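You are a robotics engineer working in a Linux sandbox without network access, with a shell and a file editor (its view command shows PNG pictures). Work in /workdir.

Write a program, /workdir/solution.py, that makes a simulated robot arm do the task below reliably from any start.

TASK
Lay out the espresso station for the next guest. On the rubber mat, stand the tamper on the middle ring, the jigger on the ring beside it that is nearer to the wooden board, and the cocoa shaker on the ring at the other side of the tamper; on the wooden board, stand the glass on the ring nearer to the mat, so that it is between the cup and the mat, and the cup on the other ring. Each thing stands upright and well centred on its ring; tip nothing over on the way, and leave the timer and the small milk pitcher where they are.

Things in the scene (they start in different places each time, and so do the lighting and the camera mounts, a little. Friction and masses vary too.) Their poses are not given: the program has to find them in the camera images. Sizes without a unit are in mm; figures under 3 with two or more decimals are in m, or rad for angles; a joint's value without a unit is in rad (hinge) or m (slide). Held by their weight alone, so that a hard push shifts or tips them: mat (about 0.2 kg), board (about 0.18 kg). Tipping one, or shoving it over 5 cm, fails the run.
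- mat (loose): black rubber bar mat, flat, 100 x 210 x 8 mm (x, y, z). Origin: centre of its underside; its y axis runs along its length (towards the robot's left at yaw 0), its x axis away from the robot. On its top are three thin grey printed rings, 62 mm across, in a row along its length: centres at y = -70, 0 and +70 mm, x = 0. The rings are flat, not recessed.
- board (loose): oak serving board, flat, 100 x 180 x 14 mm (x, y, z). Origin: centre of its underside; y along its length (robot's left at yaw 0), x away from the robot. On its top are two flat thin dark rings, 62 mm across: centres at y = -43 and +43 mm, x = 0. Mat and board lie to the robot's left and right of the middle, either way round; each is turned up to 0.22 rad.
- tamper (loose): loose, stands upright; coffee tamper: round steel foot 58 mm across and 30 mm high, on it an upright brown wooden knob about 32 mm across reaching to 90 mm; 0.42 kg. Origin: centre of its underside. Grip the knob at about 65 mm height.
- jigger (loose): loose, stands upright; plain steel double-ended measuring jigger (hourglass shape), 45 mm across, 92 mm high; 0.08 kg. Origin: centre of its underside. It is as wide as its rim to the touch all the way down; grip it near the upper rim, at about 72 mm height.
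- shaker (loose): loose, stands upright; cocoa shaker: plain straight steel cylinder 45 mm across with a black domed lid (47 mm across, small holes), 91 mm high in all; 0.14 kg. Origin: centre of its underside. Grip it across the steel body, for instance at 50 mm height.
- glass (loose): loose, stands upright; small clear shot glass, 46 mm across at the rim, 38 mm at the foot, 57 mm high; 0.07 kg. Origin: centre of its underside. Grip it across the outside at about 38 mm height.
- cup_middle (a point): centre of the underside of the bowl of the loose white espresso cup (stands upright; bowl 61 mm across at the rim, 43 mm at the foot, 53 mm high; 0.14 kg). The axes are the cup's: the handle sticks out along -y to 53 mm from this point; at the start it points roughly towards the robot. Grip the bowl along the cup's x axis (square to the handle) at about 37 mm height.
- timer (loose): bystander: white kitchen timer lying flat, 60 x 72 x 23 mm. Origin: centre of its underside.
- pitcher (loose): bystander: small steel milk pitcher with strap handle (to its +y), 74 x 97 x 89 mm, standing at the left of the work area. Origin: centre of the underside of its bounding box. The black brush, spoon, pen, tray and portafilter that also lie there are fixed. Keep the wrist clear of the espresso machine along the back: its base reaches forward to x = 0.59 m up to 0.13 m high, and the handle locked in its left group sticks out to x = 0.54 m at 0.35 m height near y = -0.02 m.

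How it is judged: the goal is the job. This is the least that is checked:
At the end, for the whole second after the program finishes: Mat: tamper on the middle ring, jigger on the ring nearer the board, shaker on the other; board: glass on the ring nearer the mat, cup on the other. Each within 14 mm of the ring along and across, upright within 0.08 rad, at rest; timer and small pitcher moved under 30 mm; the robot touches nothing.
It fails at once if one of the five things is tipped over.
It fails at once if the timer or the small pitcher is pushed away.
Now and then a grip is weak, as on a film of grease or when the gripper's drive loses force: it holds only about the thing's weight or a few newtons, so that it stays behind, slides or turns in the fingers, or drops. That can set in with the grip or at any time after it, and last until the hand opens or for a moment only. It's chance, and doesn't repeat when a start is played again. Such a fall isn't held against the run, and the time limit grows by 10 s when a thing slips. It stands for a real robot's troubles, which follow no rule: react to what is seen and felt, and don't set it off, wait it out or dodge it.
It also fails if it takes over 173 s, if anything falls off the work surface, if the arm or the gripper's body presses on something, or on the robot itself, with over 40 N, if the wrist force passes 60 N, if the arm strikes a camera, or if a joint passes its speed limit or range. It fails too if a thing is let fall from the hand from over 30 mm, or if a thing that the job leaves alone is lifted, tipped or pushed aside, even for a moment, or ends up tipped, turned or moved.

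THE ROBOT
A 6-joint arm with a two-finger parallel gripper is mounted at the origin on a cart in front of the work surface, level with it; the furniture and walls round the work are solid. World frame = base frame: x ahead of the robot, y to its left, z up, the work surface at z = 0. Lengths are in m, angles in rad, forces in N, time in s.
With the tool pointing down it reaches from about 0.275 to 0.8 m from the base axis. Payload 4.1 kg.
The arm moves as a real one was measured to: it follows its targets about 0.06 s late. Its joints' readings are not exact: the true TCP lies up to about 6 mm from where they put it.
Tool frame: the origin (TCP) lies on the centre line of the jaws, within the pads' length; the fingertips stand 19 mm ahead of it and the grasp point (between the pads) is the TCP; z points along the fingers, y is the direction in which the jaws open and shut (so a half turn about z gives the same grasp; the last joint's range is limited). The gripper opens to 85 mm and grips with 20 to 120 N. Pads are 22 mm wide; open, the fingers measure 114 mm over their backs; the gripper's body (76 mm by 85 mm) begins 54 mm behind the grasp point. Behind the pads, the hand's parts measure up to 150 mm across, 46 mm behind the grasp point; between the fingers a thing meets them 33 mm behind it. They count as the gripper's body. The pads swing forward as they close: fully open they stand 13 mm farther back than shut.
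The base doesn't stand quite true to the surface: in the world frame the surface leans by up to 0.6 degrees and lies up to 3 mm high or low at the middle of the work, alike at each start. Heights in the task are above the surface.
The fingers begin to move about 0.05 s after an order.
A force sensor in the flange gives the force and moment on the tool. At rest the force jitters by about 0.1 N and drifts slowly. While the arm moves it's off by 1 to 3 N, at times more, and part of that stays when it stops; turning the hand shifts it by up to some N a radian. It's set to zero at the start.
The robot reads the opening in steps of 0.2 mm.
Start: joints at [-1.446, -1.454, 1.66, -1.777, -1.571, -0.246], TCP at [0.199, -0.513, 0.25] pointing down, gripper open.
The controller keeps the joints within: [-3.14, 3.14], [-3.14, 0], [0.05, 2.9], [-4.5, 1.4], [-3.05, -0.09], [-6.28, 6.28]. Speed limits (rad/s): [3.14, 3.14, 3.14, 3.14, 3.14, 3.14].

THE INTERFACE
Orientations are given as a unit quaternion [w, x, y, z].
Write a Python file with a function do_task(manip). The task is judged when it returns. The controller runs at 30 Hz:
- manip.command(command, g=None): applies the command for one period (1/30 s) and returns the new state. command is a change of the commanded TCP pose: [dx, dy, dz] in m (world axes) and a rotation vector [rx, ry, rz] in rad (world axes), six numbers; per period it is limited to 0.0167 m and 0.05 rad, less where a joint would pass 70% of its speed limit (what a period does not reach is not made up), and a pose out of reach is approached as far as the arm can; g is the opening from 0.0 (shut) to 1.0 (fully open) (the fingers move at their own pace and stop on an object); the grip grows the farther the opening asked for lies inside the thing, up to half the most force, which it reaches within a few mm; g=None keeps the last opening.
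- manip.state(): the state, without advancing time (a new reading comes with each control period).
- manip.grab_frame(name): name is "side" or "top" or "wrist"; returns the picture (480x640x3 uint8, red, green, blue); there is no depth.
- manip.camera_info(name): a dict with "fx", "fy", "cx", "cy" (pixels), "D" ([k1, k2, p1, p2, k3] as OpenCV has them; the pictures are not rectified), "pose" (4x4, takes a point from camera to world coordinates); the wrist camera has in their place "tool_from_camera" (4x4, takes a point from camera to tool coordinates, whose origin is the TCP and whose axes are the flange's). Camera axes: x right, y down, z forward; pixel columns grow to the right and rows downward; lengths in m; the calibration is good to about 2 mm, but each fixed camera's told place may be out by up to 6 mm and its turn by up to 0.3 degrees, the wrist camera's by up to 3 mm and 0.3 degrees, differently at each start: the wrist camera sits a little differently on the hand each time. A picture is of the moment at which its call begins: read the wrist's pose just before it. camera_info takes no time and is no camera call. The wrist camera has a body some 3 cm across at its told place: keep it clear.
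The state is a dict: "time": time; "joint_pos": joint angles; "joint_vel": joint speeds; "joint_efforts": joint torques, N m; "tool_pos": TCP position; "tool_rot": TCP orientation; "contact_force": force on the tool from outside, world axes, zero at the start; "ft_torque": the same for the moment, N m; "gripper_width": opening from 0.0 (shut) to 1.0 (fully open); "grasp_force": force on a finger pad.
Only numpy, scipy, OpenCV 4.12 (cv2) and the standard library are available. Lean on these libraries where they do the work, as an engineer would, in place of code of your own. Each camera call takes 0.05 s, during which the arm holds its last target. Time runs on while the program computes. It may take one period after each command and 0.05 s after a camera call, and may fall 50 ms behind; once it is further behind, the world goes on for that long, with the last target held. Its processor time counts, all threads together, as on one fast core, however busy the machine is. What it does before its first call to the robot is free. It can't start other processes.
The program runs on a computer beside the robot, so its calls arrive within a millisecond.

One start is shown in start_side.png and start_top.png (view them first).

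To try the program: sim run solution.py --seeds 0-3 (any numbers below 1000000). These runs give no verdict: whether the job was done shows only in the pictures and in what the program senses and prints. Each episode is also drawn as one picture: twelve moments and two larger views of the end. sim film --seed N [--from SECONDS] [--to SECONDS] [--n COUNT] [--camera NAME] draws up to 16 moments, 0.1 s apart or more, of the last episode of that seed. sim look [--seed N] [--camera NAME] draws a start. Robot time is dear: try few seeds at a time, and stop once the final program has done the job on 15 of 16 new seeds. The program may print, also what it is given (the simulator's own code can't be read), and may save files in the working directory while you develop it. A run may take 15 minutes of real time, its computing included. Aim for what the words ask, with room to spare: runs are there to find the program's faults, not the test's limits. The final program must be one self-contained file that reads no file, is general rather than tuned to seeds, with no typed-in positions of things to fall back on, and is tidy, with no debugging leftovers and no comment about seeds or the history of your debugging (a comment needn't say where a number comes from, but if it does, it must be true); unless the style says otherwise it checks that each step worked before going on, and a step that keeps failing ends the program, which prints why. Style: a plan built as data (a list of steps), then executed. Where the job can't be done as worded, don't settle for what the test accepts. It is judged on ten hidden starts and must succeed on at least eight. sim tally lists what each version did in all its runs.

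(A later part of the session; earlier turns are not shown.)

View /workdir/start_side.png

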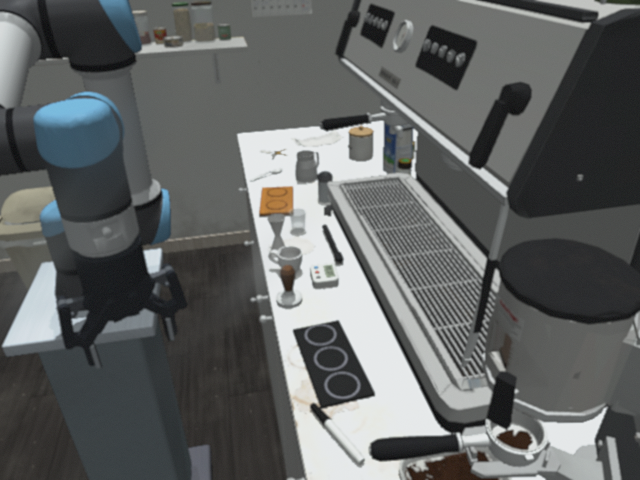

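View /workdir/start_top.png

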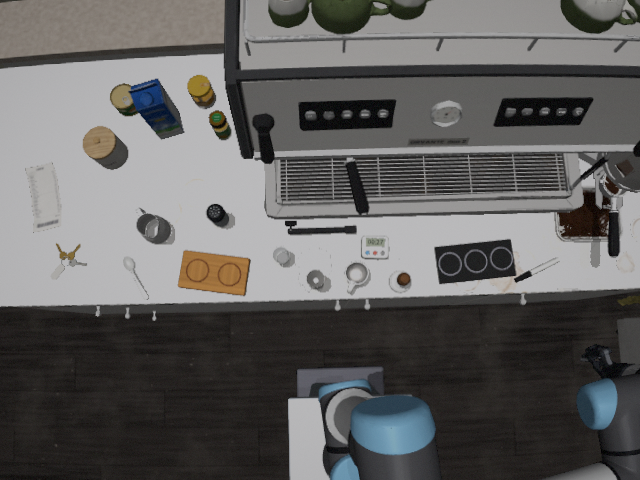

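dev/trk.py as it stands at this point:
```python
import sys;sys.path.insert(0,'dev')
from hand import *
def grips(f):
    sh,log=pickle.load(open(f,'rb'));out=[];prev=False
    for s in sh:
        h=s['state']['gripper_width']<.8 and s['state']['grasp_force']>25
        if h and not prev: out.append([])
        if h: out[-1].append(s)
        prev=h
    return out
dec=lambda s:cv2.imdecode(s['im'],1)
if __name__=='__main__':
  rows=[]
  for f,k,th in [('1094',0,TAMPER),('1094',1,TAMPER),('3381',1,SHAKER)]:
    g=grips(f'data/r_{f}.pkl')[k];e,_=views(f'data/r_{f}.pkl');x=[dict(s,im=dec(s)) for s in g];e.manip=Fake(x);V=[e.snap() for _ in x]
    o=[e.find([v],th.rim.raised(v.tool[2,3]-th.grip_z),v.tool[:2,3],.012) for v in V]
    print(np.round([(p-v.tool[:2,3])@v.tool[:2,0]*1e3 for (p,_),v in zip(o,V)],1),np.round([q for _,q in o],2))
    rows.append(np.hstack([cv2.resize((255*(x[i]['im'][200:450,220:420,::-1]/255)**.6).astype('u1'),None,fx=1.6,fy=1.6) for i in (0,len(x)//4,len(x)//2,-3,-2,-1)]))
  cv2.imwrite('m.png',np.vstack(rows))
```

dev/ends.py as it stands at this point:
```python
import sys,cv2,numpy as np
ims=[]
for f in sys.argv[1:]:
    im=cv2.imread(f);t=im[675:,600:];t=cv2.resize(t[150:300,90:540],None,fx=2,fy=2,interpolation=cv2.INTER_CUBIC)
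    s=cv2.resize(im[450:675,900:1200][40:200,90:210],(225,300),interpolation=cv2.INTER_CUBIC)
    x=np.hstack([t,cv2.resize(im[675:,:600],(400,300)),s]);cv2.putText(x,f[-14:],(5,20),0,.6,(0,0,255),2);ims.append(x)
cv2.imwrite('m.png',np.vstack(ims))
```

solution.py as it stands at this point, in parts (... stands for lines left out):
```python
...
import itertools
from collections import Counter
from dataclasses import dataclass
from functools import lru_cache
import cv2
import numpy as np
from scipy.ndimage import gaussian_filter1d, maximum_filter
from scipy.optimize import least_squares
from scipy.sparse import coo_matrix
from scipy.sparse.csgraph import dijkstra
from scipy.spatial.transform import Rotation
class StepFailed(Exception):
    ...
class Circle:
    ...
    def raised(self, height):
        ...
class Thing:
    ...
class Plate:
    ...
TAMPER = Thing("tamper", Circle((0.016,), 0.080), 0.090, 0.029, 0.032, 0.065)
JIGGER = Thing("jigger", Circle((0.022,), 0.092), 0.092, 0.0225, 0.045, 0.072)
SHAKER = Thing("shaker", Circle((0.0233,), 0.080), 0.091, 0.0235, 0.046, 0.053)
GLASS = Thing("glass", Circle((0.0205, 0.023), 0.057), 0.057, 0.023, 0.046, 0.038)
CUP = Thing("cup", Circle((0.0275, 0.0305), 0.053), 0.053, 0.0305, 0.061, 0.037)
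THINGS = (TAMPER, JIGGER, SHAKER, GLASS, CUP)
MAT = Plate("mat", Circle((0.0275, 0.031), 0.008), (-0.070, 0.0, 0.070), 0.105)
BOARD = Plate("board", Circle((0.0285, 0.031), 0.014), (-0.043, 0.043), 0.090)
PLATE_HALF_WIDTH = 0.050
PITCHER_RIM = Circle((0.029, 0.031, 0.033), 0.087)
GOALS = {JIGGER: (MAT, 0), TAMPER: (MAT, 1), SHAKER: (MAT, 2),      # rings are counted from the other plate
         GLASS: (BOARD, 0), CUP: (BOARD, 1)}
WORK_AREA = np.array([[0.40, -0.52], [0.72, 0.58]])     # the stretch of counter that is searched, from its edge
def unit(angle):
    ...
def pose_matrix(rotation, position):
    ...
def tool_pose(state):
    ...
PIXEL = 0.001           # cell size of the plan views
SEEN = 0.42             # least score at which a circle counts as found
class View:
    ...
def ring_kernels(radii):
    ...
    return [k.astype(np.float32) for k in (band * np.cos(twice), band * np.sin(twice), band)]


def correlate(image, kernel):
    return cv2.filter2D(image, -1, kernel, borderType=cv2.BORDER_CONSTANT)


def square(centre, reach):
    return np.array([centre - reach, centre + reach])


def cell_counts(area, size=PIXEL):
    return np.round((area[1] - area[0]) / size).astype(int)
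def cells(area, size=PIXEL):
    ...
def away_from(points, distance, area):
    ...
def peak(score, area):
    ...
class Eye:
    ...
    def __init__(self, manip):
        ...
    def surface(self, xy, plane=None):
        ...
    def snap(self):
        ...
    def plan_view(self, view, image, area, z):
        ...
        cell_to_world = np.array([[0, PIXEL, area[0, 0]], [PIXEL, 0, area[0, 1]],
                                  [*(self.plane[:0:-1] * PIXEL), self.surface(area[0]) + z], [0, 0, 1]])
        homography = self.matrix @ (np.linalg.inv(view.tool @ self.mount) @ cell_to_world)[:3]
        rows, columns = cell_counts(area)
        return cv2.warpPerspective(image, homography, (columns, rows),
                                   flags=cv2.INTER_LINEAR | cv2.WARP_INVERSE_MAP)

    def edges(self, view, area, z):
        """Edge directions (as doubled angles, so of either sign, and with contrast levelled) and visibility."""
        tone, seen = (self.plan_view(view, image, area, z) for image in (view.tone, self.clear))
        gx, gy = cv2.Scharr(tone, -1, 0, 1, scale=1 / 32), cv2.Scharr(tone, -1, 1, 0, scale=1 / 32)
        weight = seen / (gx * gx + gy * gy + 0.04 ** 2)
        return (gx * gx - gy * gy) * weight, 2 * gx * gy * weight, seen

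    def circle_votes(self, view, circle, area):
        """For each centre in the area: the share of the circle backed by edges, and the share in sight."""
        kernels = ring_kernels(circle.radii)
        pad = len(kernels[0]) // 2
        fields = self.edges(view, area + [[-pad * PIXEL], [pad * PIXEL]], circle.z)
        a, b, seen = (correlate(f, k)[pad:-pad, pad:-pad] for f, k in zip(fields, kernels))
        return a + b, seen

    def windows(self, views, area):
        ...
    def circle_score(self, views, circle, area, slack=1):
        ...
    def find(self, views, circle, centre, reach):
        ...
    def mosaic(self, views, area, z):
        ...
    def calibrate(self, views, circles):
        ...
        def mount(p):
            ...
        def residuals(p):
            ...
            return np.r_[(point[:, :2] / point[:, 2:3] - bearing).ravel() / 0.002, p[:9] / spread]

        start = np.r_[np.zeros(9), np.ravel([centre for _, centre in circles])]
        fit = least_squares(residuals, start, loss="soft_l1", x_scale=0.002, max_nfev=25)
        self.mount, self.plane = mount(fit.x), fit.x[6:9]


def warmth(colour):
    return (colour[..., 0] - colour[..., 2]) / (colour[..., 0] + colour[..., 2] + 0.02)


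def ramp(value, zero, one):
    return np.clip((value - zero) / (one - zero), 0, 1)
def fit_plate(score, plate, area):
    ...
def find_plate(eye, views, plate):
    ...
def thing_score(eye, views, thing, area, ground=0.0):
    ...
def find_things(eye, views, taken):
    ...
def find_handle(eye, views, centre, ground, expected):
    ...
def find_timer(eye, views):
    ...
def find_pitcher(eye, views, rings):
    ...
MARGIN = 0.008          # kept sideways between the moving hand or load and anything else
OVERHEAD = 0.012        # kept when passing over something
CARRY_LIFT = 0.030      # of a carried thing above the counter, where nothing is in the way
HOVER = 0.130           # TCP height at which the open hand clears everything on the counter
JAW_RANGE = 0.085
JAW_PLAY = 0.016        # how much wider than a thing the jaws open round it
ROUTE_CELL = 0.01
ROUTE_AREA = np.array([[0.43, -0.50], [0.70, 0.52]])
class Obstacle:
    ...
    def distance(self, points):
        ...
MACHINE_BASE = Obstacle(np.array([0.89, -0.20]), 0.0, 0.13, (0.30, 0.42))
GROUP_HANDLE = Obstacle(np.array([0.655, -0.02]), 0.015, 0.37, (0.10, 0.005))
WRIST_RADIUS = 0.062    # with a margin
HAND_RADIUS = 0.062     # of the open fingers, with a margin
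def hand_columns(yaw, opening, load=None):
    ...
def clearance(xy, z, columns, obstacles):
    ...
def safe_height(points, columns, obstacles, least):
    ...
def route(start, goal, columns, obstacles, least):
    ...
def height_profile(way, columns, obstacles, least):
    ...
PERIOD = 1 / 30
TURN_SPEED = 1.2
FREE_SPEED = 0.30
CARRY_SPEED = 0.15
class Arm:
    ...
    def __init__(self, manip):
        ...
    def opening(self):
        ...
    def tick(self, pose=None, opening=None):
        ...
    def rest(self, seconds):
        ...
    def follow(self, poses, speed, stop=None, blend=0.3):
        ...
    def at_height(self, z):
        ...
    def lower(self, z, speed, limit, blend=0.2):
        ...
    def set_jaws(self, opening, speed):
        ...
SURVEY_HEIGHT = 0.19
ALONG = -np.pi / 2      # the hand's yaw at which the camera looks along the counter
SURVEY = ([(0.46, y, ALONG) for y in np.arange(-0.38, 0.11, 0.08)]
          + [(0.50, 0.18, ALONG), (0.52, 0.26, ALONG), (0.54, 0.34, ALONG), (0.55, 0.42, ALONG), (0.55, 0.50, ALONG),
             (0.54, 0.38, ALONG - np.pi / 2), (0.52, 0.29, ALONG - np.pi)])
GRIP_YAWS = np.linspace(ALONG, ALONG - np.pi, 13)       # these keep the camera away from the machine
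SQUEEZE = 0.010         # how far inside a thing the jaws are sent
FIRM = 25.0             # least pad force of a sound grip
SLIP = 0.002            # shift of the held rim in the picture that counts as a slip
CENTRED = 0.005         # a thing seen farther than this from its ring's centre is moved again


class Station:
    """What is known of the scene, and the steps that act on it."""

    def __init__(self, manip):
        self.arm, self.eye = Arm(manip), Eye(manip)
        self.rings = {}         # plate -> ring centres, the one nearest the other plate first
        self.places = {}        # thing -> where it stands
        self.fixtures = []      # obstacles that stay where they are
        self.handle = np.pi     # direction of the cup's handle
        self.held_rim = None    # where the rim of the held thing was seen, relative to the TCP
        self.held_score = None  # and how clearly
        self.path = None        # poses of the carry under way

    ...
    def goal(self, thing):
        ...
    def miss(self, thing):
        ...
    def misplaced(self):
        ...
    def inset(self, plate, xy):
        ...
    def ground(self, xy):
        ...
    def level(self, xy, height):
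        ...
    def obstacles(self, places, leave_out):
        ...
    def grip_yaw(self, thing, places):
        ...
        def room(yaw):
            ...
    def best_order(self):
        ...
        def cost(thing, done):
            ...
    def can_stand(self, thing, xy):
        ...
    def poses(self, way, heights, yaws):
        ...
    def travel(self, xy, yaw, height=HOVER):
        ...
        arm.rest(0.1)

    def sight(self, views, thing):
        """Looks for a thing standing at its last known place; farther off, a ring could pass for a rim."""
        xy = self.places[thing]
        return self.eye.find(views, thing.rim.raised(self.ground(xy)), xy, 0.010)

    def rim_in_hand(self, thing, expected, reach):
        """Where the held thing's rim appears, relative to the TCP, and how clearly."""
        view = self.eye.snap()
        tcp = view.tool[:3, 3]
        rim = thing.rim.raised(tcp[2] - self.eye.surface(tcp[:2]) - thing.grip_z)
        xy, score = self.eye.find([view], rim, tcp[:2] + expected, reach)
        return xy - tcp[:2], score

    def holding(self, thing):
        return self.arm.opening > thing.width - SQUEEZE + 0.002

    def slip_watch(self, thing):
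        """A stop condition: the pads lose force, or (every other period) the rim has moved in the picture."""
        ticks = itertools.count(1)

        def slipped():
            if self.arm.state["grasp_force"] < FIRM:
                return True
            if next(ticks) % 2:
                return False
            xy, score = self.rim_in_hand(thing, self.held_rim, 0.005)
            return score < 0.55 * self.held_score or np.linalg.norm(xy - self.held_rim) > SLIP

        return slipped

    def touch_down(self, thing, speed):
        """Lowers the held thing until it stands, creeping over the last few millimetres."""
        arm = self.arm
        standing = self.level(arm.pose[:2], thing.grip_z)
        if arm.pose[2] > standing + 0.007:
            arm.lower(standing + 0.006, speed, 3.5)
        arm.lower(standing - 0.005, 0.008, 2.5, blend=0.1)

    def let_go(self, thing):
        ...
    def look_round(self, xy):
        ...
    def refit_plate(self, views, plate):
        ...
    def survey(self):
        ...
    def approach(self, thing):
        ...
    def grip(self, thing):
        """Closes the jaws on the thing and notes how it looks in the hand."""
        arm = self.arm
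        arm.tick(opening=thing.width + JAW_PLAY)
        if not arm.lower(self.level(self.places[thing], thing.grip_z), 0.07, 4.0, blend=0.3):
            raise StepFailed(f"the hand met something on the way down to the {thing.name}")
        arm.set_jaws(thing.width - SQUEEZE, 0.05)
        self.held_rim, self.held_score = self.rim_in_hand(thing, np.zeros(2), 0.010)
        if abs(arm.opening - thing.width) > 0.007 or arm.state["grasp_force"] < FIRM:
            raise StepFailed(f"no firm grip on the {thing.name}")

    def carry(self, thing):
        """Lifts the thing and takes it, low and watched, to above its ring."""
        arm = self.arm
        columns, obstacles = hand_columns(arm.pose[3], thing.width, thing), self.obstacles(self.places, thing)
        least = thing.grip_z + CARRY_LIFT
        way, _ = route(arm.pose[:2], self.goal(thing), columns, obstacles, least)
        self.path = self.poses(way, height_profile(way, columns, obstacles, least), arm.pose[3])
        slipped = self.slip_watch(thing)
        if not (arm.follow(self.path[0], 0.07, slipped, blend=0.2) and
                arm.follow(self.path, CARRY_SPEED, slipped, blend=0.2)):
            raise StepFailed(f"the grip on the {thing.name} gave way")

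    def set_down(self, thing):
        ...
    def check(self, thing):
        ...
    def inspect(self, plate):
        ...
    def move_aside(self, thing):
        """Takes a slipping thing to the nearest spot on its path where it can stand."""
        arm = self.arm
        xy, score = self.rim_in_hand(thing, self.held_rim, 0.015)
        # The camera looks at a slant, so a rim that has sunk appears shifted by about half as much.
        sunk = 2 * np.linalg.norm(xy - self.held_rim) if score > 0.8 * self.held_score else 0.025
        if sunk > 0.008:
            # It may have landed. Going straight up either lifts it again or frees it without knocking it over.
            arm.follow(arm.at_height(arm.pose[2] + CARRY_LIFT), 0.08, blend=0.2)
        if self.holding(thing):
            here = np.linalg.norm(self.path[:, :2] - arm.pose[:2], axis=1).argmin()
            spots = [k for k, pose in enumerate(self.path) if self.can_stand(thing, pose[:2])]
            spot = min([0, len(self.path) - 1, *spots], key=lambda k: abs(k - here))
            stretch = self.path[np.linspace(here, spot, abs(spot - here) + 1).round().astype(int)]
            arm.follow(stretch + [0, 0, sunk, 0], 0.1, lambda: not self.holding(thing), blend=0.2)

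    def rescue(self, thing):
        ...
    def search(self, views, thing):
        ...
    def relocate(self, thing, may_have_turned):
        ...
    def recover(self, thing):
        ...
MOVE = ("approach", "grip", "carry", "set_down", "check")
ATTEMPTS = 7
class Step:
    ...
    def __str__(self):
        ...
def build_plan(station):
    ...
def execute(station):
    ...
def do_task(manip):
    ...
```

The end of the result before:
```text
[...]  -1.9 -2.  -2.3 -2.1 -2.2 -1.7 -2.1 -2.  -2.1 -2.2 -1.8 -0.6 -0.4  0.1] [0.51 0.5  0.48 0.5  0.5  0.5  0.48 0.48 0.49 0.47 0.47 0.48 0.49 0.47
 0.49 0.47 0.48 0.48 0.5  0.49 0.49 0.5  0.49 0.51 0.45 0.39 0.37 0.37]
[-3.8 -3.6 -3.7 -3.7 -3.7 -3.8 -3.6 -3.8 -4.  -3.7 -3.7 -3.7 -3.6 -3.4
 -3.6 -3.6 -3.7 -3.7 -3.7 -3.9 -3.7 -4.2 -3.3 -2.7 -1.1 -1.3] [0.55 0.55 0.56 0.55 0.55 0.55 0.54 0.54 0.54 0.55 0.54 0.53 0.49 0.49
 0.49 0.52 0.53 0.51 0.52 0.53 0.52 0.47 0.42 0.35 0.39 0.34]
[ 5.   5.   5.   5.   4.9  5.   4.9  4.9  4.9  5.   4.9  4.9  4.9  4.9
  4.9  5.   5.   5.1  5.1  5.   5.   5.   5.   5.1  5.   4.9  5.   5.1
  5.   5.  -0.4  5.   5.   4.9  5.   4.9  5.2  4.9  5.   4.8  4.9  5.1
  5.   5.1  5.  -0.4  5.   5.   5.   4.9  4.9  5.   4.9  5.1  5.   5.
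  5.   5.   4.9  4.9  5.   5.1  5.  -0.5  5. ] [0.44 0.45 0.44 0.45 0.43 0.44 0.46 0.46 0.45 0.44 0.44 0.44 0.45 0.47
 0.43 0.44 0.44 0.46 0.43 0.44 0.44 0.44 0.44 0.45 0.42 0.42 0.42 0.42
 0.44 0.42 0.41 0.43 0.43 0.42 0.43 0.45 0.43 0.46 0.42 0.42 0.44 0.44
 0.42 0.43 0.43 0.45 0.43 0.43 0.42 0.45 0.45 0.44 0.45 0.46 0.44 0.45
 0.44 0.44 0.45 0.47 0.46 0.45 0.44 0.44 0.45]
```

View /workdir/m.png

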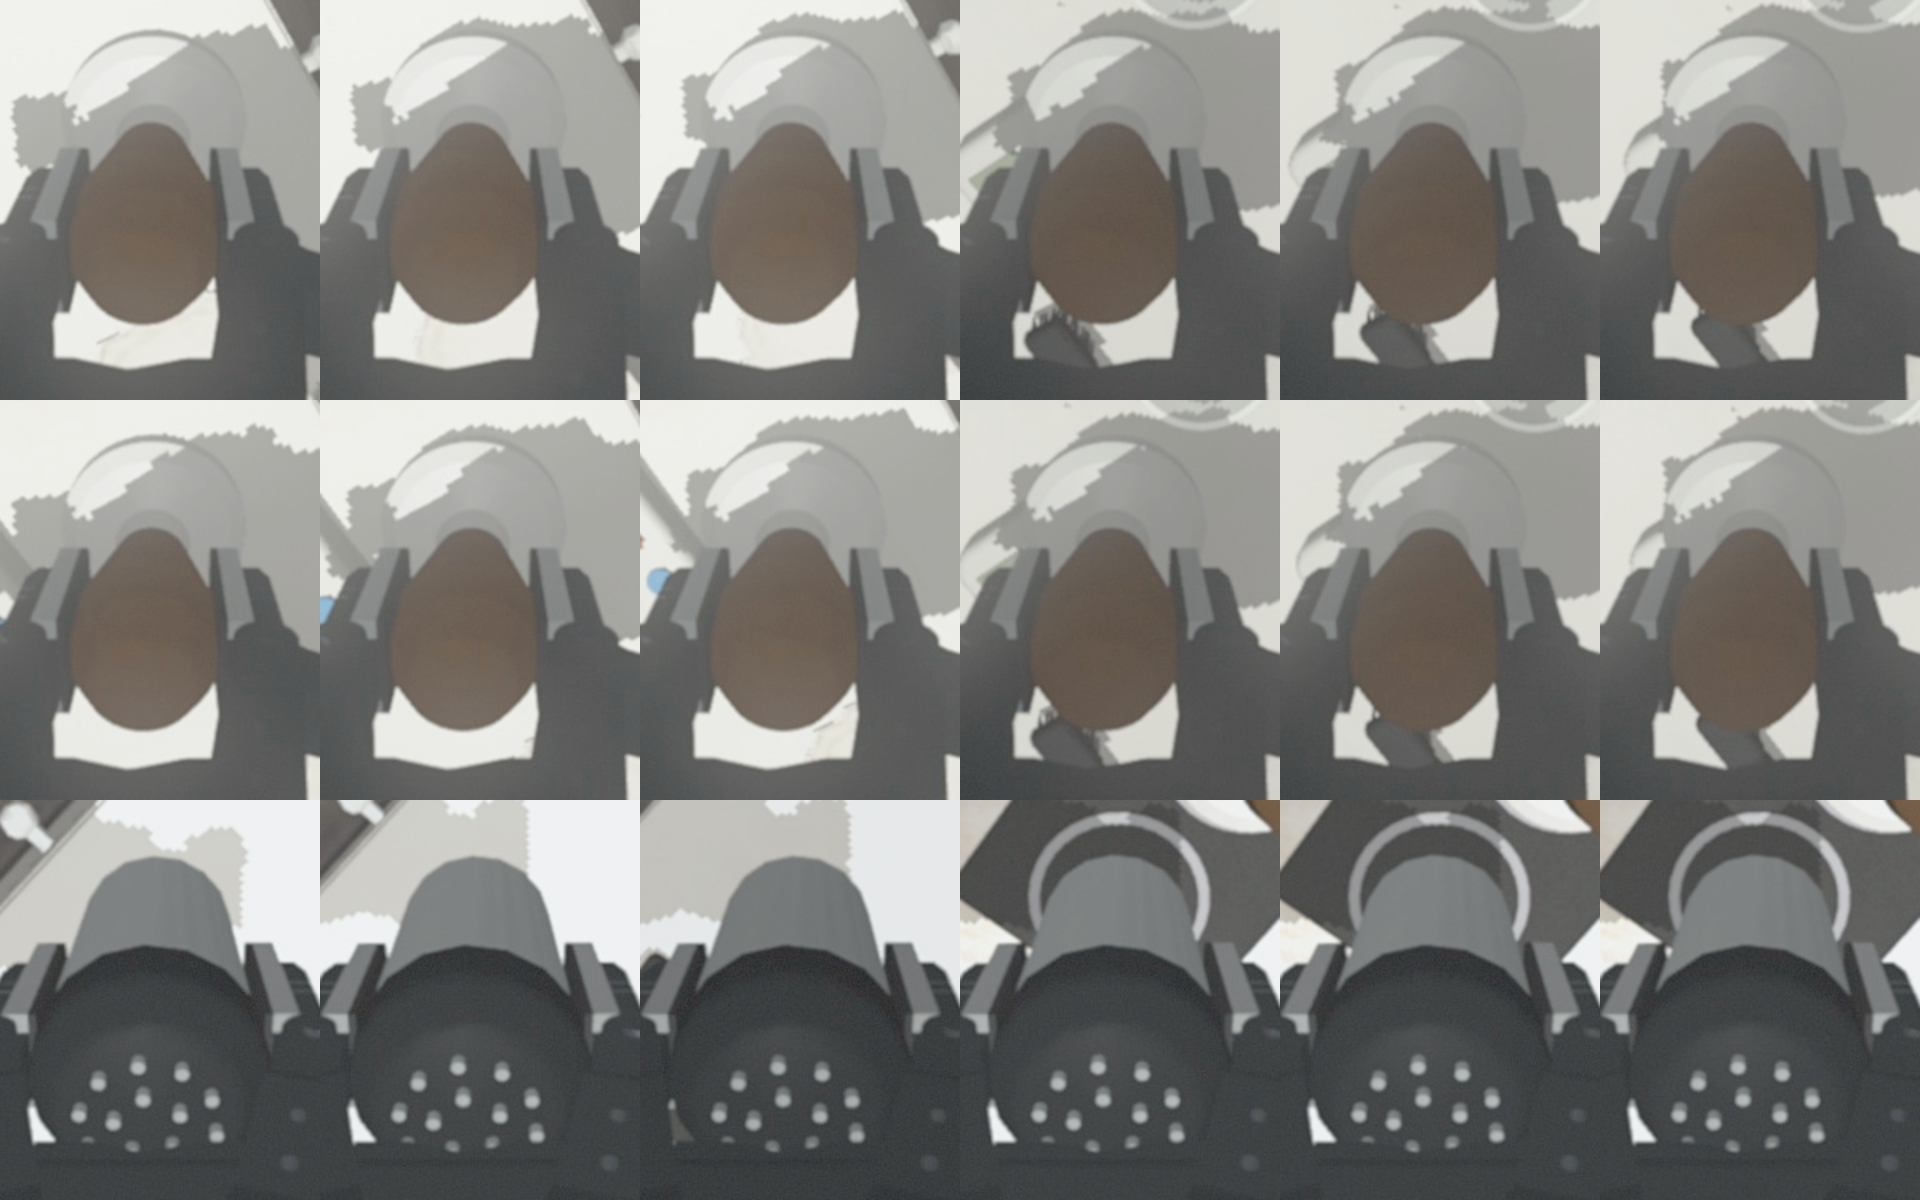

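```bash
cd /workdir; cat > dev/trk2.py <<'E'
import sys;sys.path.insert(0,'dev')
from trk import *
def edge_dirs(tone,eps=.05):
    gx,gy=cv2.Scharr(tone,-1,1,0,scale=1/32),cv2.Scharr(tone,-1,0,1,scale=1/32)
    return np.dstack([gx*gx-gy*gy,2*gx*gy])/(gx*gx+gy*gy+eps**2)[...,None]
def mask(e,th):
    a=np.linspace(0,2*np.pi,24);pts=[]
    for z in (th.height,0.0):
        r=(th.width/2 if z else min(th.width/2,.02))+.003
        pts.append(np.c_[r*np.cos(a),np.clip(r*np.sin(a),-th.width/2+.005,th.width/2-.005),np.full(24,th.grip_z-z),np.ones(24)])
    p=(np.vstack(pts)@np.linalg.inv(e.mount).T)[:,:3]@e.matrix.T
    m=np.zeros((480,640),'f4');cv2.fillConvexPoly(m,cv2.convexHull((p[:,:2]/p[:,2:]).astype('i4')),1)
    return m*e.clear
def kind(w):
    w*=85
    return TAMPER if w<35 else CUP if w>52 else SHAKER if w>44 else None
ims={}
for f in sorted(glob.glob('data/r_*')):
  e,V0=views(f);r={p:find_plate(e,V0,p) for p in (MAT,BOARD)};rs=[*r[MAT],*r[BOARD]];th=find_things(e,V0,rs+[find_pitcher(e,V0,rs)]);e.calibrate(V0,[(p.ring,c) for p in r for c in r[p]]+[(k.rim,th[k]) for k in (JIGGER,GLASS,CUP)])
  for g in grips(f):
    s=g[0]['state'];t=kind(s['gripper_width']) or (JIGGER if s['tool_pos'][2]>.062 else GLASS)
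    x=[dict(s,im=dec(s)) for s in g];e.manip=Fake(x);V=[e.snap() for _ in x]
    M=mask(e,t);X,Y,W,H=cv2.boundingRect(M.astype('u1'));R=15
    T=(edge_dirs(V[0].tone)*M[...,None])[Y:Y+H,X:X+W];n=(T**2).sum();D=[];C=[];Q=[]
    ims[t.name]=(V[0].colour*(.4+.6*M[...,None]))[200:450,220:420,::-1]
    for v in V[1:]:
        c=cv2.matchTemplate(edge_dirs(v.tone)[Y-R:Y+H+R,X-R:X+W+R],T,cv2.TM_CCORR)/n
        i=np.unravel_index(c.argmax(),c.shape);D.append(np.hypot(i[0]-R,i[1]-R));C.append(c[R-1:R+2,R-1:R+2].max())
        o=c.copy();o[R-3:R+4,R-3:R+4]=-1;Q.append(o.max()/C[-1])
    if len(D)>3: print(f[-8:-4],'%6s'%t.name,'t%5.1f'%s['time'],len(D),'body: d %.1f c %.2f q %.2f'%(max(D[:-3]),min(C[:-3]),max(Q[:-3])),'last',np.round(D[-3:],1),np.round(C[-3:],2),np.round(Q[-3:],2))
    else: print(f[-8:-4],t.name,'t%5.1f'%s['time'],np.round(D,1),np.round(C,2),np.round(Q,2))
cv2.imwrite('m.png',cv2.resize(np.hstack(list(ims.values())),None,fx=1.8,fy=1.8))
E
python3 dev/trk2.py
```

View /workdir/m.png

```text
1094 tamper t 25.6 27 body: d 0.0 c 0.55 q 0.69 last [0. 0. 0.] [0.49 0.5  0.53] [0.64 0.64 0.6 ]
1094 tamper t 39.8 25 body: d 0.0 c 0.54 q 0.67 last [0. 0. 0.] [0.55 0.51 0.49] [0.59 0.59 0.64]
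1094 tamper t 53.8 25 body: d 0.0 c 0.56 q 0.67 last [0. 0. 0.] [0.55 0.5  0.51] [0.59 0.6  0.61]
3381 tamper t 26.0 40 body: d 0.0 c 0.59 q 0.69 last [0. 0. 0.] [0.59 0.59 0.6 ] [0.68 0.68 0.68]
3381 shaker t 39.5 64 body: d 0.0 c 0.52 q 0.51 last [0. 0. 0.] [0.52 0.53 0.53] [0.48 0.48 0.47]
3381 jigger t 55.4 54 body: d 0.0 c 0.68 q 0.67 last [0. 0. 0.] [0.74 0.73 0.73] [0.62 0.64 0.65]
3381    cup t 71.0 35 body: d 0.0 c 0.75 q 0.76 last [0. 0. 0.] [0.82 0.77 0.78] [0.73 0.77 0.76]
3381  glass t 83.1 32 body: d 0.0 c 0.54 q 0.75 last [0. 0. 0.] [0.55 0.55 0.55] [0.67 0.67 0.66]
5663 jigger t 26.3 34 body: d 0.0 c 0.69 q 0.66 last [0. 0. 0.] [0.71 0.71 0.71] [0.64 0.64 0.64]
5663    cup t 38.8 42 body: d 0.0 c 0.71 q 0.79 last [0. 0. 0.] [0.71 0.72 0.72] [0.77 0.77 0.77]
5663  glass t 51.9 53 body: d 0.0 c 0.62 q 0.68 last [0. 0. 0.] [0.62 0.63 0.62] [0.66 0.66 0.67]
5663 shaker t 67.2 113 body: d 0.0 c 0.37 q 0.48 last [0. 0. 0.] [0.38 0.39 0.38] [0.45 0.42 0.44]
5663 tamper t 88.6 67 body: d 0.0 c 0.55 q 0.72 last [0. 0. 0.] [0.57 0.57 0.57] [0.65 0.66 0.66]
6186 tamper t 24.6 41 body: d 0.0 c 0.58 q 0.73 last [0. 0. 0.] [0.61 0.59 0.59] [0.67 0.69 0.68]
6186 shaker t 37.2 62 body: d 0.0 c 0.52 q 0.46 last [0. 0. 0.] [0.54 0.53 0.53] [0.42 0.43 0.44]
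6186 jigger t 52.4 55 body: d 0.0 c 0.74 q 0.70 last [0. 0. 0.] [0.77 0.78 0.77] [0.68 0.68 0.68]
6186    cup t 67.9 5 body: d 0.0 c 0.88 q 0.62 last [0.  0.  4.1] [0.84 0.82 0.49] [0.65 0.66 1.02]
6186    cup t 75.2 34 body: d 0.0 c 0.77 q 0.74 last [0. 0. 0.] [0.79 0.79 0.79] [0.73 0.73 0.73]
6186  glass t 87.0 33 body: d 0.0 c 0.64 q 0.69 last [0. 0. 0.] [0.66 0.66 0.66] [0.71 0.7  0.7 ]
6364 shaker t 25.9 62 body: d 0.0 c 0.41 q 0.52 last [0. 0. 0.] [0.42 0.43 0.43] [0.47 0.46 0.46]
6364 tamper t 41.4 26 body: d 0.0 c 0.58 q 0.71 last [0. 0. 0.] [0.59 0.59 0.58] [0.7  0.71 0.69]
6364 tamper t 53.6 53 body: d 0.0 c 0.54 q 0.71 last [0. 0. 0.] [0.5  0.5  0.51] [0.67 0.67 0.68]
6364 jigger t 67.0 25 body: d 0.0 c 0.71 q 0.64 last [0. 0. 0.] [0.74 0.72 0.73] [0.62 0.63 0.64]
6364 jigger t 75.2 18 body: d 0.0 c 0.61 q 0.78 last [0. 0. 0.] [0.68 0.68 0.68] [0.7  0.71 0.71]
6364    cup t 86.6 21 body: d 0.0 c 0.68 q 0.74 last [0. 0. 0.] [0.7  0.71 0.72] [0.7  0.69 0.68]
6364 cup t 89.4 [] [] []
6364    cup t102.8 28 body: d 0.0 c 0.71 q 0.73 last [0. 0. 0.] [0.7 0.7 0.7] [0.71 0.7  0.7 ]
6364  glass t113.9 25 body: d 0.0 c 0.52 q 0.71 last [0. 0. 0.] [0.52 0.56 0.59] [0.64 0.62 0.66]
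6364  glass t123.3 18 body: d 1.0 c 0.45 q 0.93 last [0. 0. 0.] [0.44 0.44 0.44] [0.73 0.72 0.72]
6487 tamper t 25.4 36 body: d 1.4 c 0.52 q 0.75 last [1. 3. 3.] [0.59 0.36 0.36] [0.63 1.14 1.13]
6487 shaker t 42.0 75 body: d 1.0 c 0.41 q 0.65 last [0. 0. 0.] [0.47 0.46 0.44] [0.47 0.5  0.49]
6487 jigger t 66.5 64 body: d 0.0 c 0.63 q 0.72 last [0. 0. 0.] [0.71 0.71 0.71] [0.72 0.7  0.71]
6487    cup t 82.5 64 body: d 0.0 c 0.66 q 0.78 last [0. 0. 0.] [0.71 0.71 0.71] [0.71 0.71 0.71]
6487  glass t 99.1 96 body: d 0.0 c 0.55 q 0.77 last [0. 0. 0.] [0.65 0.65 0.65] [0.73 0.73 0.72]
6653 shaker t 24.6 43 body: d 0.0 c 0.37 q 0.47 last [0. 0. 0.] [0.39 0.4  0.4 ] [0.44 0.44 0.43]
6653 tamper t 37.0 34 body: d 0.0 c 0.43 q 0.80 last [0. 0. 0.] [0.46 0.45 0.46] [0.73 0.74 0.75]
6653 jigger t 48.7 53 body: d 0.0 c 0.65 q 0.76 last [0. 0. 0.] [0.74 0.74 0.74] [0.71 0.72 0.72]
6653    cup t 63.1 71 body: d 0.0 c 0.74 q 0.75 last [0. 0. 0.] [0.76 0.76 0.76] [0.73 0.72 0.71]
6653  glass t 78.6 36 body: d 0.0 c 0.62 q 0.74 last [0. 0. 0.] [0.62 0.63 0.62] [0.74 0.74 0.74]
7177 shaker t 26.3 21 body: d 0.0 c 0.36 q 0.44 last [0. 0. 0.] [0.36 0.36 0.36] [0.43 0.4  0.4 ]
7177 shaker t 40.9 43 body: d 0.0 c 0.36 q 0.45 last [0. 0. 0.] [0.37 0.37 0.38] [0.42 0.43 0.43]
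7177 tamper t 53.6 20 body: d 0.0 c 0.42 q 0.70 last [0. 0. 0.] [0.43 0.42 0.41] [0.63 0.65 0.66]
7177 tamper t 56.3 [] [] []
7177 tamper t 67.0 17 body: d 3.2 c 0.21 q 1.13 last [3. 3. 3.] [0.22 0.23 0.23] [1.04 1.1  1.03]
7177 tamper t 76.1 [0. 0.] [0.4 0.4] [0.54 0.52]
7177 tamper t 84.2 32 body: d 1.0 c 0.23 q 0.65 last [0. 0. 0.] [0.28 0.29 0.28] [0.57 0.56 0.59]
7177    cup t 96.5 19 body: d 0.0 c 0.59 q 0.69 last [0. 0. 0.] [0.6  0.6  0.62] [0.7  0.65 0.65]
7261 shaker t 25.8 47 body: d 0.0 c 0.39 q 0.52 last [0. 0. 0.] [0.4  0.4  0.41] [0.47 0.47 0.47]
7261    cup t 39.9 51 body: d 0.0 c 0.73 q 0.73 last [0. 0. 0.] [0.72 0.71 0.72] [0.71 0.73 0.71]
7261  glass t 54.1 55 body: d 0.0 c 0.66 q 0.75 last [0. 0. 0.] [0.67 0.66 0.66] [0.74 0.79 0.78]
7261 tamper t 70.4 96 body: d 1.0 c 0.40 q 0.74 last [1. 0. 0.] [0.47 0.45 0.44] [0.77 0.68 0.74]
7261 jigger t 89.8 65 body: d 0.0 c 0.69 q 0.71 last [0. 0. 0.] [0.73 0.73 0.72] [0.69 0.68 0.68]
8237 shaker t 27.5 36 body: d 0.0 c 0.45 q 0.45 last [0. 0. 0.] [0.46 0.46 0.46] [0.43 0.44 0.43]
8237    cup t 40.5 65 body: d 0.0 c 0.79 q 0.63 last [0. 0. 0.] [0.83 0.83 0.83] [0.62 0.61 0.62]
8237 tamper t 56.2 77 body: d 1.0 c 0.37 q 0.73 last [0. 0. 0.] [0.46 0.46 0.47] [0.7  0.71 0.7 ]
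8237 jigger t 72.5 37 body: d 0.0 c 0.63 q 0.64 last [0. 0. 0.] [0.66 0.66 0.67] [0.65 0.66 0.63]
8237  glass t 84.6 67 body: d 0.0 c 0.70 q 0.75 last [0. 0. 0.] [0.77 0.77 0.77] [0.74 0.74 0.74]
[ WARN:0@68.094] global loadsave.cpp:1063 imwrite_ Unsupported depth image for selected encoder is fallbacked to CV_8U.
```

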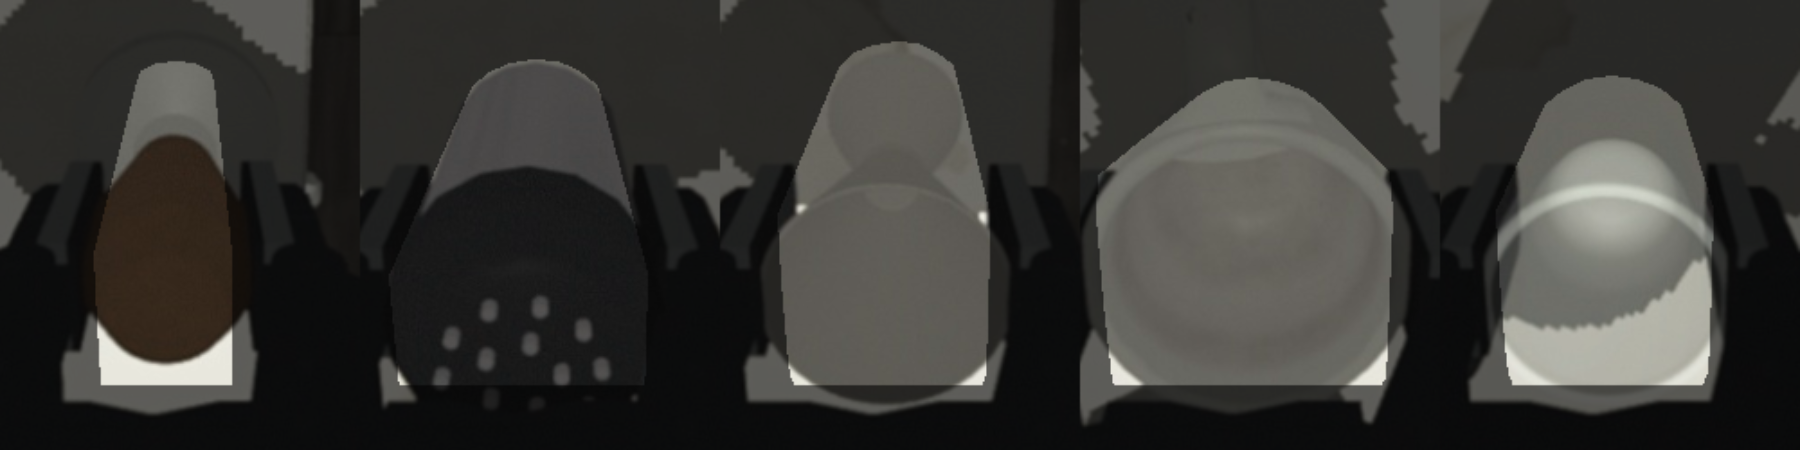

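```bash
cd /workdir; python3 - <<'E'
s=open('solution.py').read()
s=s.replace('''def square(centre''','''def edge_directions(tone, faintest):
    """Edge directions as doubled angles from the row axis: blind to an edge's sign and, mostly, to its contrast."""
    down, across = cv2.Scharr(tone, -1, 0, 1, scale=1 / 32), cv2.Scharr(tone, -1, 1, 0, scale=1 / 32)
    strength = down * down + across * across + faintest ** 2
    return (down * down - across * across) / strength, 2 * down * across / strength


def square(centre''')
a=s.index("    def edges(self");b=s.index("    def circle_votes(")
s=s[:a]+'''    def edges(self, view, area, z):
        """Plan views of the two edge direction fields and of what is in sight."""
        tone, seen = (self.plan_view(view, image, area, z) for image in (view.tone, self.clear))
        a, b = edge_directions(tone, 0.04)
        return a * seen, b * seen, seen

'''+s[b:]
s=s.replace('''def warmth(''','''class GripPicture:
    """How a thing looked between the pads when it was gripped, to tell later whether it has moved."""

    REACH = 15          # pixels

    def __init__(self, eye, thing):
        self.eye = eye
        half = thing.width / 2
        x, y = unit(np.linspace(0, 2 * np.pi, 24))
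        outline = np.vstack([np.c_[x * (radius + 0.003), np.clip(y * radius, 0.005 - half, half - 0.005),
                                   np.full_like(x, thing.grip_z - z), np.ones_like(x)]
                             for radius, z in ((half, thing.height), (min(half, 0.02), 0.0))])
        pixels = outline @ (eye.matrix @ np.linalg.inv(eye.mount)[:3]).T
        mask = np.zeros_like(eye.clear)
        cv2.fillConvexPoly(mask, cv2.convexHull((pixels[:, :2] / pixels[:, 2:]).astype(np.int32)), 1)
        mask *= eye.clear
        left, top, width, height = cv2.boundingRect(mask.astype(np.uint8))
        self.window = np.s_[top - self.REACH:top + height + self.REACH, left - self.REACH:left + width + self.REACH]
        inner = np.s_[self.REACH:-self.REACH, self.REACH:-self.REACH]
        self.template = (self.edges() * mask[self.window][..., None])[inner]
        self.full_match = cv2.matchTemplate(self.edges(), self.template, cv2.TM_CCORR).max()

    def edges(self):
        return np.dstack(edge_directions(self.eye.snap().tone[self.window], 0.07))

    def shift(self):
        """By how many pixels the thing has moved in a new picture; infinite if it cannot be matched."""
        _, match, _, place = cv2.minMaxLoc(cv2.matchTemplate(self.edges(), self.template, cv2.TM_CCORR))
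        return np.linalg.norm(np.subtract(place, self.REACH)) if match > 0.3 * self.full_match else np.inf


def warmth(''')
a=s.index("    def rim_in_hand(");b=s.index("    def holding(")
s=s[:a]+s[b:]
a=s.index("    def slip_watch(");b=s.index("    def touch_down(")
s=s[:a]+'''    def slip_watch(self, thing):
        """A stop condition: the pads lose force, or (every other period) the thing has moved in the picture."""
        ticks = itertools.count(1)
        tolerance = SLIP * (1 + self.slips[thing])      # so that something that only looks like a slip cannot recur
        return lambda: self.arm.state["grasp_force"] < FIRM or (next(ticks) % 2 == 0 and self.held.shift() > tolerance)

'''+s[b:]
s=s.replace("SLIP = 0.002            # shift of the held rim in the picture that counts as a slip","SLIP = 2.5              # pixels by which the held thing may move in the picture\nSINK_PER_PIXEL = 0.001  # roughly how far it has slid down for each pixel")
s=s.replace('''        self.held_rim = None    # where the rim of the held thing was seen, relative to the TCP
        self.held_score = None  # and how clearly
''','''        self.held = None        # GripPicture of the thing last gripped
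        self.slips = Counter()  # thing -> carries broken off
''')
s=s.replace('''        self.held_rim, self.held_score = self.rim_in_hand(thing, np.zeros(2), 0.010)
''','''        self.held = GripPicture(self.eye, thing)
''')
s=s.replace('''            raise StepFailed(f"the grip on the {thing.name} gave way")''','''            self.slips[thing] += 1
            raise StepFailed(f"the grip on the {thing.name} gave way (pad force {arm.state['grasp_force']:.0f} N)")''')
a=s.index("        xy, score = self.rim_in_hand(thing, self.held_rim, 0.015)");b=s.index("        if sunk > 0.008:")
s=s[:a]+"        sunk = min(self.held.shift() * SINK_PER_PIXEL, 0.025)\n"+s[b:]
open('solution.py','w').write(s)
E
cat > dev/trk3.py <<'E'
import sys;sys.path.insert(0,'dev')
from trk import *
def kind(w):
    w*=85
    return TAMPER if w<35 else CUP if w>52 else SHAKER if w>44 else None
for f in sorted(glob.glob('data/r_*')):
  e,V0=views(f);sh=pickle.load(open(f,'rb'))[0];G=[];prev=False
  for s in sh:
    h=s['state']['gripper_width']<.95
    if h and not prev: G.append([])
    if h: G[-1].append(s)
    prev=h
  for g in G:
    if len(g)<3: continue
    s=g[0]['state'];t=kind(s['gripper_width']) or (JIGGER if s['tool_pos'][2]>.062 else GLASS)
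    x=[dict(s,im=dec(s)) for s in g];e.manip=Fake(x);P=GripPicture(e,t);o=[]
    for _ in x[2:]:
        _,m,_,p=cv2.minMaxLoc(cv2.matchTemplate(P.edges(),P.template,cv2.TM_CCORR));o.append((np.linalg.norm(np.subtract(p,15)),m/P.full_match))
    o=np.array(o);b=o[:-3] if len(o)>3 else o[:1]
    print(f[-8:-4],'%6s t%5.1f'%(t.name,s['time']),'%.1f %.2f'%(b[:,0].max(),b[:,1].min()),o[-3:,0].round(1),o[-3:,1].round(2),np.round([q['state']['grasp_force'] for q in x[-3:]]))
E
python3 dev/trk3.py; awk 'length>120' solution.py
```

```text
1094 tamper t 25.6 0.0 0.74 [0. 0. 0.] [0.66 0.66 0.74] [60. 60. 60.]
1094 tamper t 39.8 0.0 0.73 [0. 0. 0.] [0.76 0.7  0.65] [60. 60. 60.]
1094 tamper t 53.8 0.0 0.75 [0. 0. 0.] [0.74 0.68 0.67] [60. 60. 60.]
3381 tamper t 26.0 0.0 0.85 [0. 0. 0.] [0.86 0.86 0.86] [60. 60. 60.]
3381 shaker t 39.5 0.0 0.94 [0. 0. 0.] [0.94 0.95 0.95] [61. 61. 61.]
3381 jigger t 55.4 0.0 0.77 [0. 0. 0.] [0.84 0.83 0.83] [61. 61. 61.]
3381    cup t 71.0 0.0 0.83 [0. 0. 0.] [0.91 0.85 0.86] [64. 64. 64.]
3381  glass t 83.1 0.0 0.60 [0. 0. 0.] [0.62 0.62 0.62] [61. 61. 61.]
5663 jigger t 26.3 0.0 0.75 [0. 0. 0.] [0.78 0.77 0.77] [61. 61. 61.]
5663    cup t 38.8 0.0 0.79 [0. 0. 0.] [0.79 0.8  0.8 ] [64. 64. 64.]
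5663  glass t 51.9 0.0 0.68 [0. 0. 0.] [0.69 0.7  0.69] [61. 61. 61.]
5663 shaker t 67.2 0.0 0.94 [0. 0. 0.] [0.95 0.97 0.95] [61. 61. 61.]
5663 tamper t 88.6 0.0 0.75 [0. 0. 0.] [0.8 0.8 0.8] [60. 60. 60.]
6186 tamper t 24.6 0.0 0.69 [0. 0. 0.] [0.72 0.7  0.7 ] [60. 60. 60.]
6186 shaker t 37.2 0.0 0.91 [0. 0. 0.] [0.95 0.93 0.94] [61. 61. 61.]
6186 jigger t 52.4 0.0 0.83 [0. 0. 0.] [0.85 0.86 0.86] [61. 61. 61.]
6186    cup t 67.9 0.0 1.00 [0.  0.  6.1] [0.96 0.95 0.56] [64. 64. 64.]
6186    cup t 75.2 0.0 0.90 [0. 0. 0.] [0.92 0.92 0.92] [64. 64. 64.]
6186  glass t 87.0 0.0 0.71 [0. 0. 0.] [0.72 0.73 0.73] [61. 61. 61.]
6364 shaker t 25.9 0.0 0.89 [0. 0. 0.] [0.92 0.94 0.93] [61. 61. 61.]
6364 tamper t 41.4 0.0 0.87 [0. 0. 0.] [0.87 0.87 0.88] [60. 60.  5.]
6364 tamper t 53.6 0.0 0.79 [0. 0. 0.] [0.74 0.74 0.74] [60. 60. 60.]
6364 jigger t 67.0 0.0 0.80 [ 0.  0. 15.] [0.82 0.84 0.19] [61. 61.  0.]
6364 jigger t 75.2 1.0 0.70 [0. 0. 0.] [0.77 0.78 0.77] [61. 61. 61.]
6364    cup t 86.6 0.0 0.74 [ 0.   0.  19.8] [0.79 0.78 0.31] [64.  7. 41.]
6364    cup t102.8 0.0 0.78 [0. 0. 0.] [0.76 0.76 0.76] [64. 64. 64.]
6364  glass t113.9 0.0 0.56 [ 0.   0.  15.3] [0.61 0.65 0.43] [61. 61.  0.]
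6364  glass t123.3 1.0 0.49 [0. 0. 0.] [0.47 0.47 0.47] [61. 61. 61.]
6487 tamper t 25.4 1.4 0.78 [1. 3. 3.] [0.9  0.64 0.63] [60. 61. 61.]
6487 shaker t 42.0 1.0 0.75 [0. 0. 0.] [0.86 0.84 0.81] [61. 61. 61.]
6487 jigger t 66.5 0.0 0.69 [0. 0. 0.] [0.81 0.81 0.81] [61. 61. 61.]
6487    cup t 82.5 1.0 0.69 [0. 0. 0.] [0.75 0.74 0.74] [64. 64. 64.]
6487  glass t 99.1 0.0 0.58 [0. 0. 0.] [0.7 0.7 0.7] [61. 61. 61.]
6653 shaker t 24.6 0.0 0.75 [0. 0. 0.] [0.78 0.79 0.78] [61. 61. 61.]
6653 tamper t 37.0 0.0 0.62 [0. 0. 0.] [0.64 0.63 0.64] [60. 60. 60.]
6653 jigger t 48.7 0.0 0.73 [0. 0. 0.] [0.83 0.84 0.84] [61. 61. 61.]
6653    cup t 63.1 0.0 0.83 [0. 0. 0.] [0.86 0.86 0.86] [64. 64. 64.]
6653  glass t 78.6 0.0 0.65 [0. 0. 0.] [0.67 0.67 0.67] [61. 61. 61.]
7177 shaker t 26.3 1.0 0.92 [17.5  9.2  9.2] [0.14 0.08 0.09] [0. 0. 0.]
7177 shaker t 40.9 0.0 0.95 [0. 0. 0.] [0.97 0.97 0.98] [61. 61. 61.]
7177 tamper t 53.6 0.0 0.93 [ 0.  21.2  9.2] [0.92 0.08 0.06] [ 4. 10. 56.]
7177 tamper t 67.0 3.2 0.65 [3.  3.  3.2] [0.67 0.72 0.66] [61. 61. 61.]
7177 tamper t 76.1 0.0 1.01 [1.  4.1 6.3] [0.86 0.74 0.72] [0. 0. 0.]
7177 tamper t 84.2 0.0 0.57 [0. 0. 0.] [0.68 0.7  0.69] [60. 60. 60.]
7177    cup t 96.5 1.0 0.66 [15.1 15.8 16.4] [0.32 0.09 0.07] [0. 0. 0.]
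7261 shaker t 25.8 0.0 0.90 [0. 0. 0.] [0.93 0.93 0.93] [61. 61. 61.]
7261    cup t 39.9 0.0 0.79 [0. 0. 0.] [0.79 0.78 0.79] [64. 64. 64.]
7261  glass t 54.1 0.0 0.72 [0. 0. 0.] [0.73 0.72 0.73] [61. 61. 61.]
7261 tamper t 70.4 1.0 0.65 [1. 0. 0.] [0.75 0.73 0.7 ] [60. 60. 60.]
7261 jigger t 89.8 0.0 0.77 [0. 0. 0.] [0.8  0.8  0.79] [61. 61. 61.]
8237 shaker t 27.5 0.0 0.97 [0. 0. 0.] [0.99 0.99 0.99] [61. 61. 61.]
8237    cup t 40.5 0.0 0.92 [0. 0. 0.] [0.99 0.99 0.98] [64. 64. 64.]
8237 tamper t 56.2 1.0 0.64 [0. 0. 0.] [0.8  0.8  0.81] [60. 60. 60.]
8237 jigger t 72.5 0.0 0.78 [0. 0. 0.] [0.81 0.81 0.81] [61. 61. 61.]
8237  glass t 84.6 0.0 0.75 [0. 0. 0.] [0.82 0.81 0.81] [61. 61. 61.]
```

```bash
cd /workdir; sed -i 's|      # so that something that only looks like a slip cannot recur|      # wider after each alarm, in case it was a false one|' solution.py; sim run solution.py --seeds 200-203 | tee o.txt; python3 dev/ends.py $(grep -o '/workdir/pics/[a-z0-9_]*.png' o.txt)
```

View /workdir/m.png

```text
seed 200: ran (107.94 s, 5.19 s of it while the program computed)
  peaks (forces smoothed over 0.04 s; joint_speed as a share of its limit): {'wrist_N': 8.94, 'joint_speed': 0.52}
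  printed:
    Done. Seen off their rings' centres by (mm): tamper 0.5, jigger 0.3, shaker 0.6, glass 0.8, cup 2.1
seed 201: ran (111.45 s, 5.37 s of it while the program computed)
  peaks (forces smoothed over 0.04 s; joint_speed as a share of its limit): {'wrist_N': 9.29, 'joint_speed': 0.49}
  printed:
    66.9 s, grip shaker: no firm grip on the shaker
    Done. Seen off their rings' centres by (mm): tamper 0.9, jigger 0.3, shaker 0.7, glass 0.7, cup 2.1
seed 202: ran (136.27 s, 4.26 s of it while the program computed)
  peaks (forces smoothed over 0.04 s; joint_speed as a share of its limit): {'wrist_N': 12.51, 'joint_speed': 0.57}
  printed:
    39.3 s, carry cup: the grip on the cup gave way (pad force 3 N)
    51.6 s, grip cup: no firm grip on the cup
    107.1 s, carry jigger: the grip on the jigger gave way (pad force 9 N)
    Done. Seen off their rings' centres by (mm): tamper 0.8, jigger 1.2, shaker 0.1, glass 0.2, cup 2.6
seed 203: ran (116.21 s, 6.03 s of it while the program computed)
  peaks (forces smoothed over 0.04 s; joint_speed as a share of its limit): {'wrist_N': 13.83, 'joint_speed': 0.52}
  printed:
    34.6 s, check tamper: the tamper does not stand centred on its ring
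    44.2 s, carry jigger: the grip on the jigger gave way (pad force 10 N)
    Done. Seen off their rings' centres by (mm): tamper 1.3, jigger 0.6, shaker 1.0, glass 0.2, cup 2.0
seed 200 drawn, picture: /workdir/pics/film_28_200.png
seed 201 drawn, picture: /workdir/pics/film_28_201.png
seed 202 drawn, picture: /workdir/pics/film_28_202.png
seed 203 drawn, picture: /workdir/pics/film_28_203.png
4 run
```

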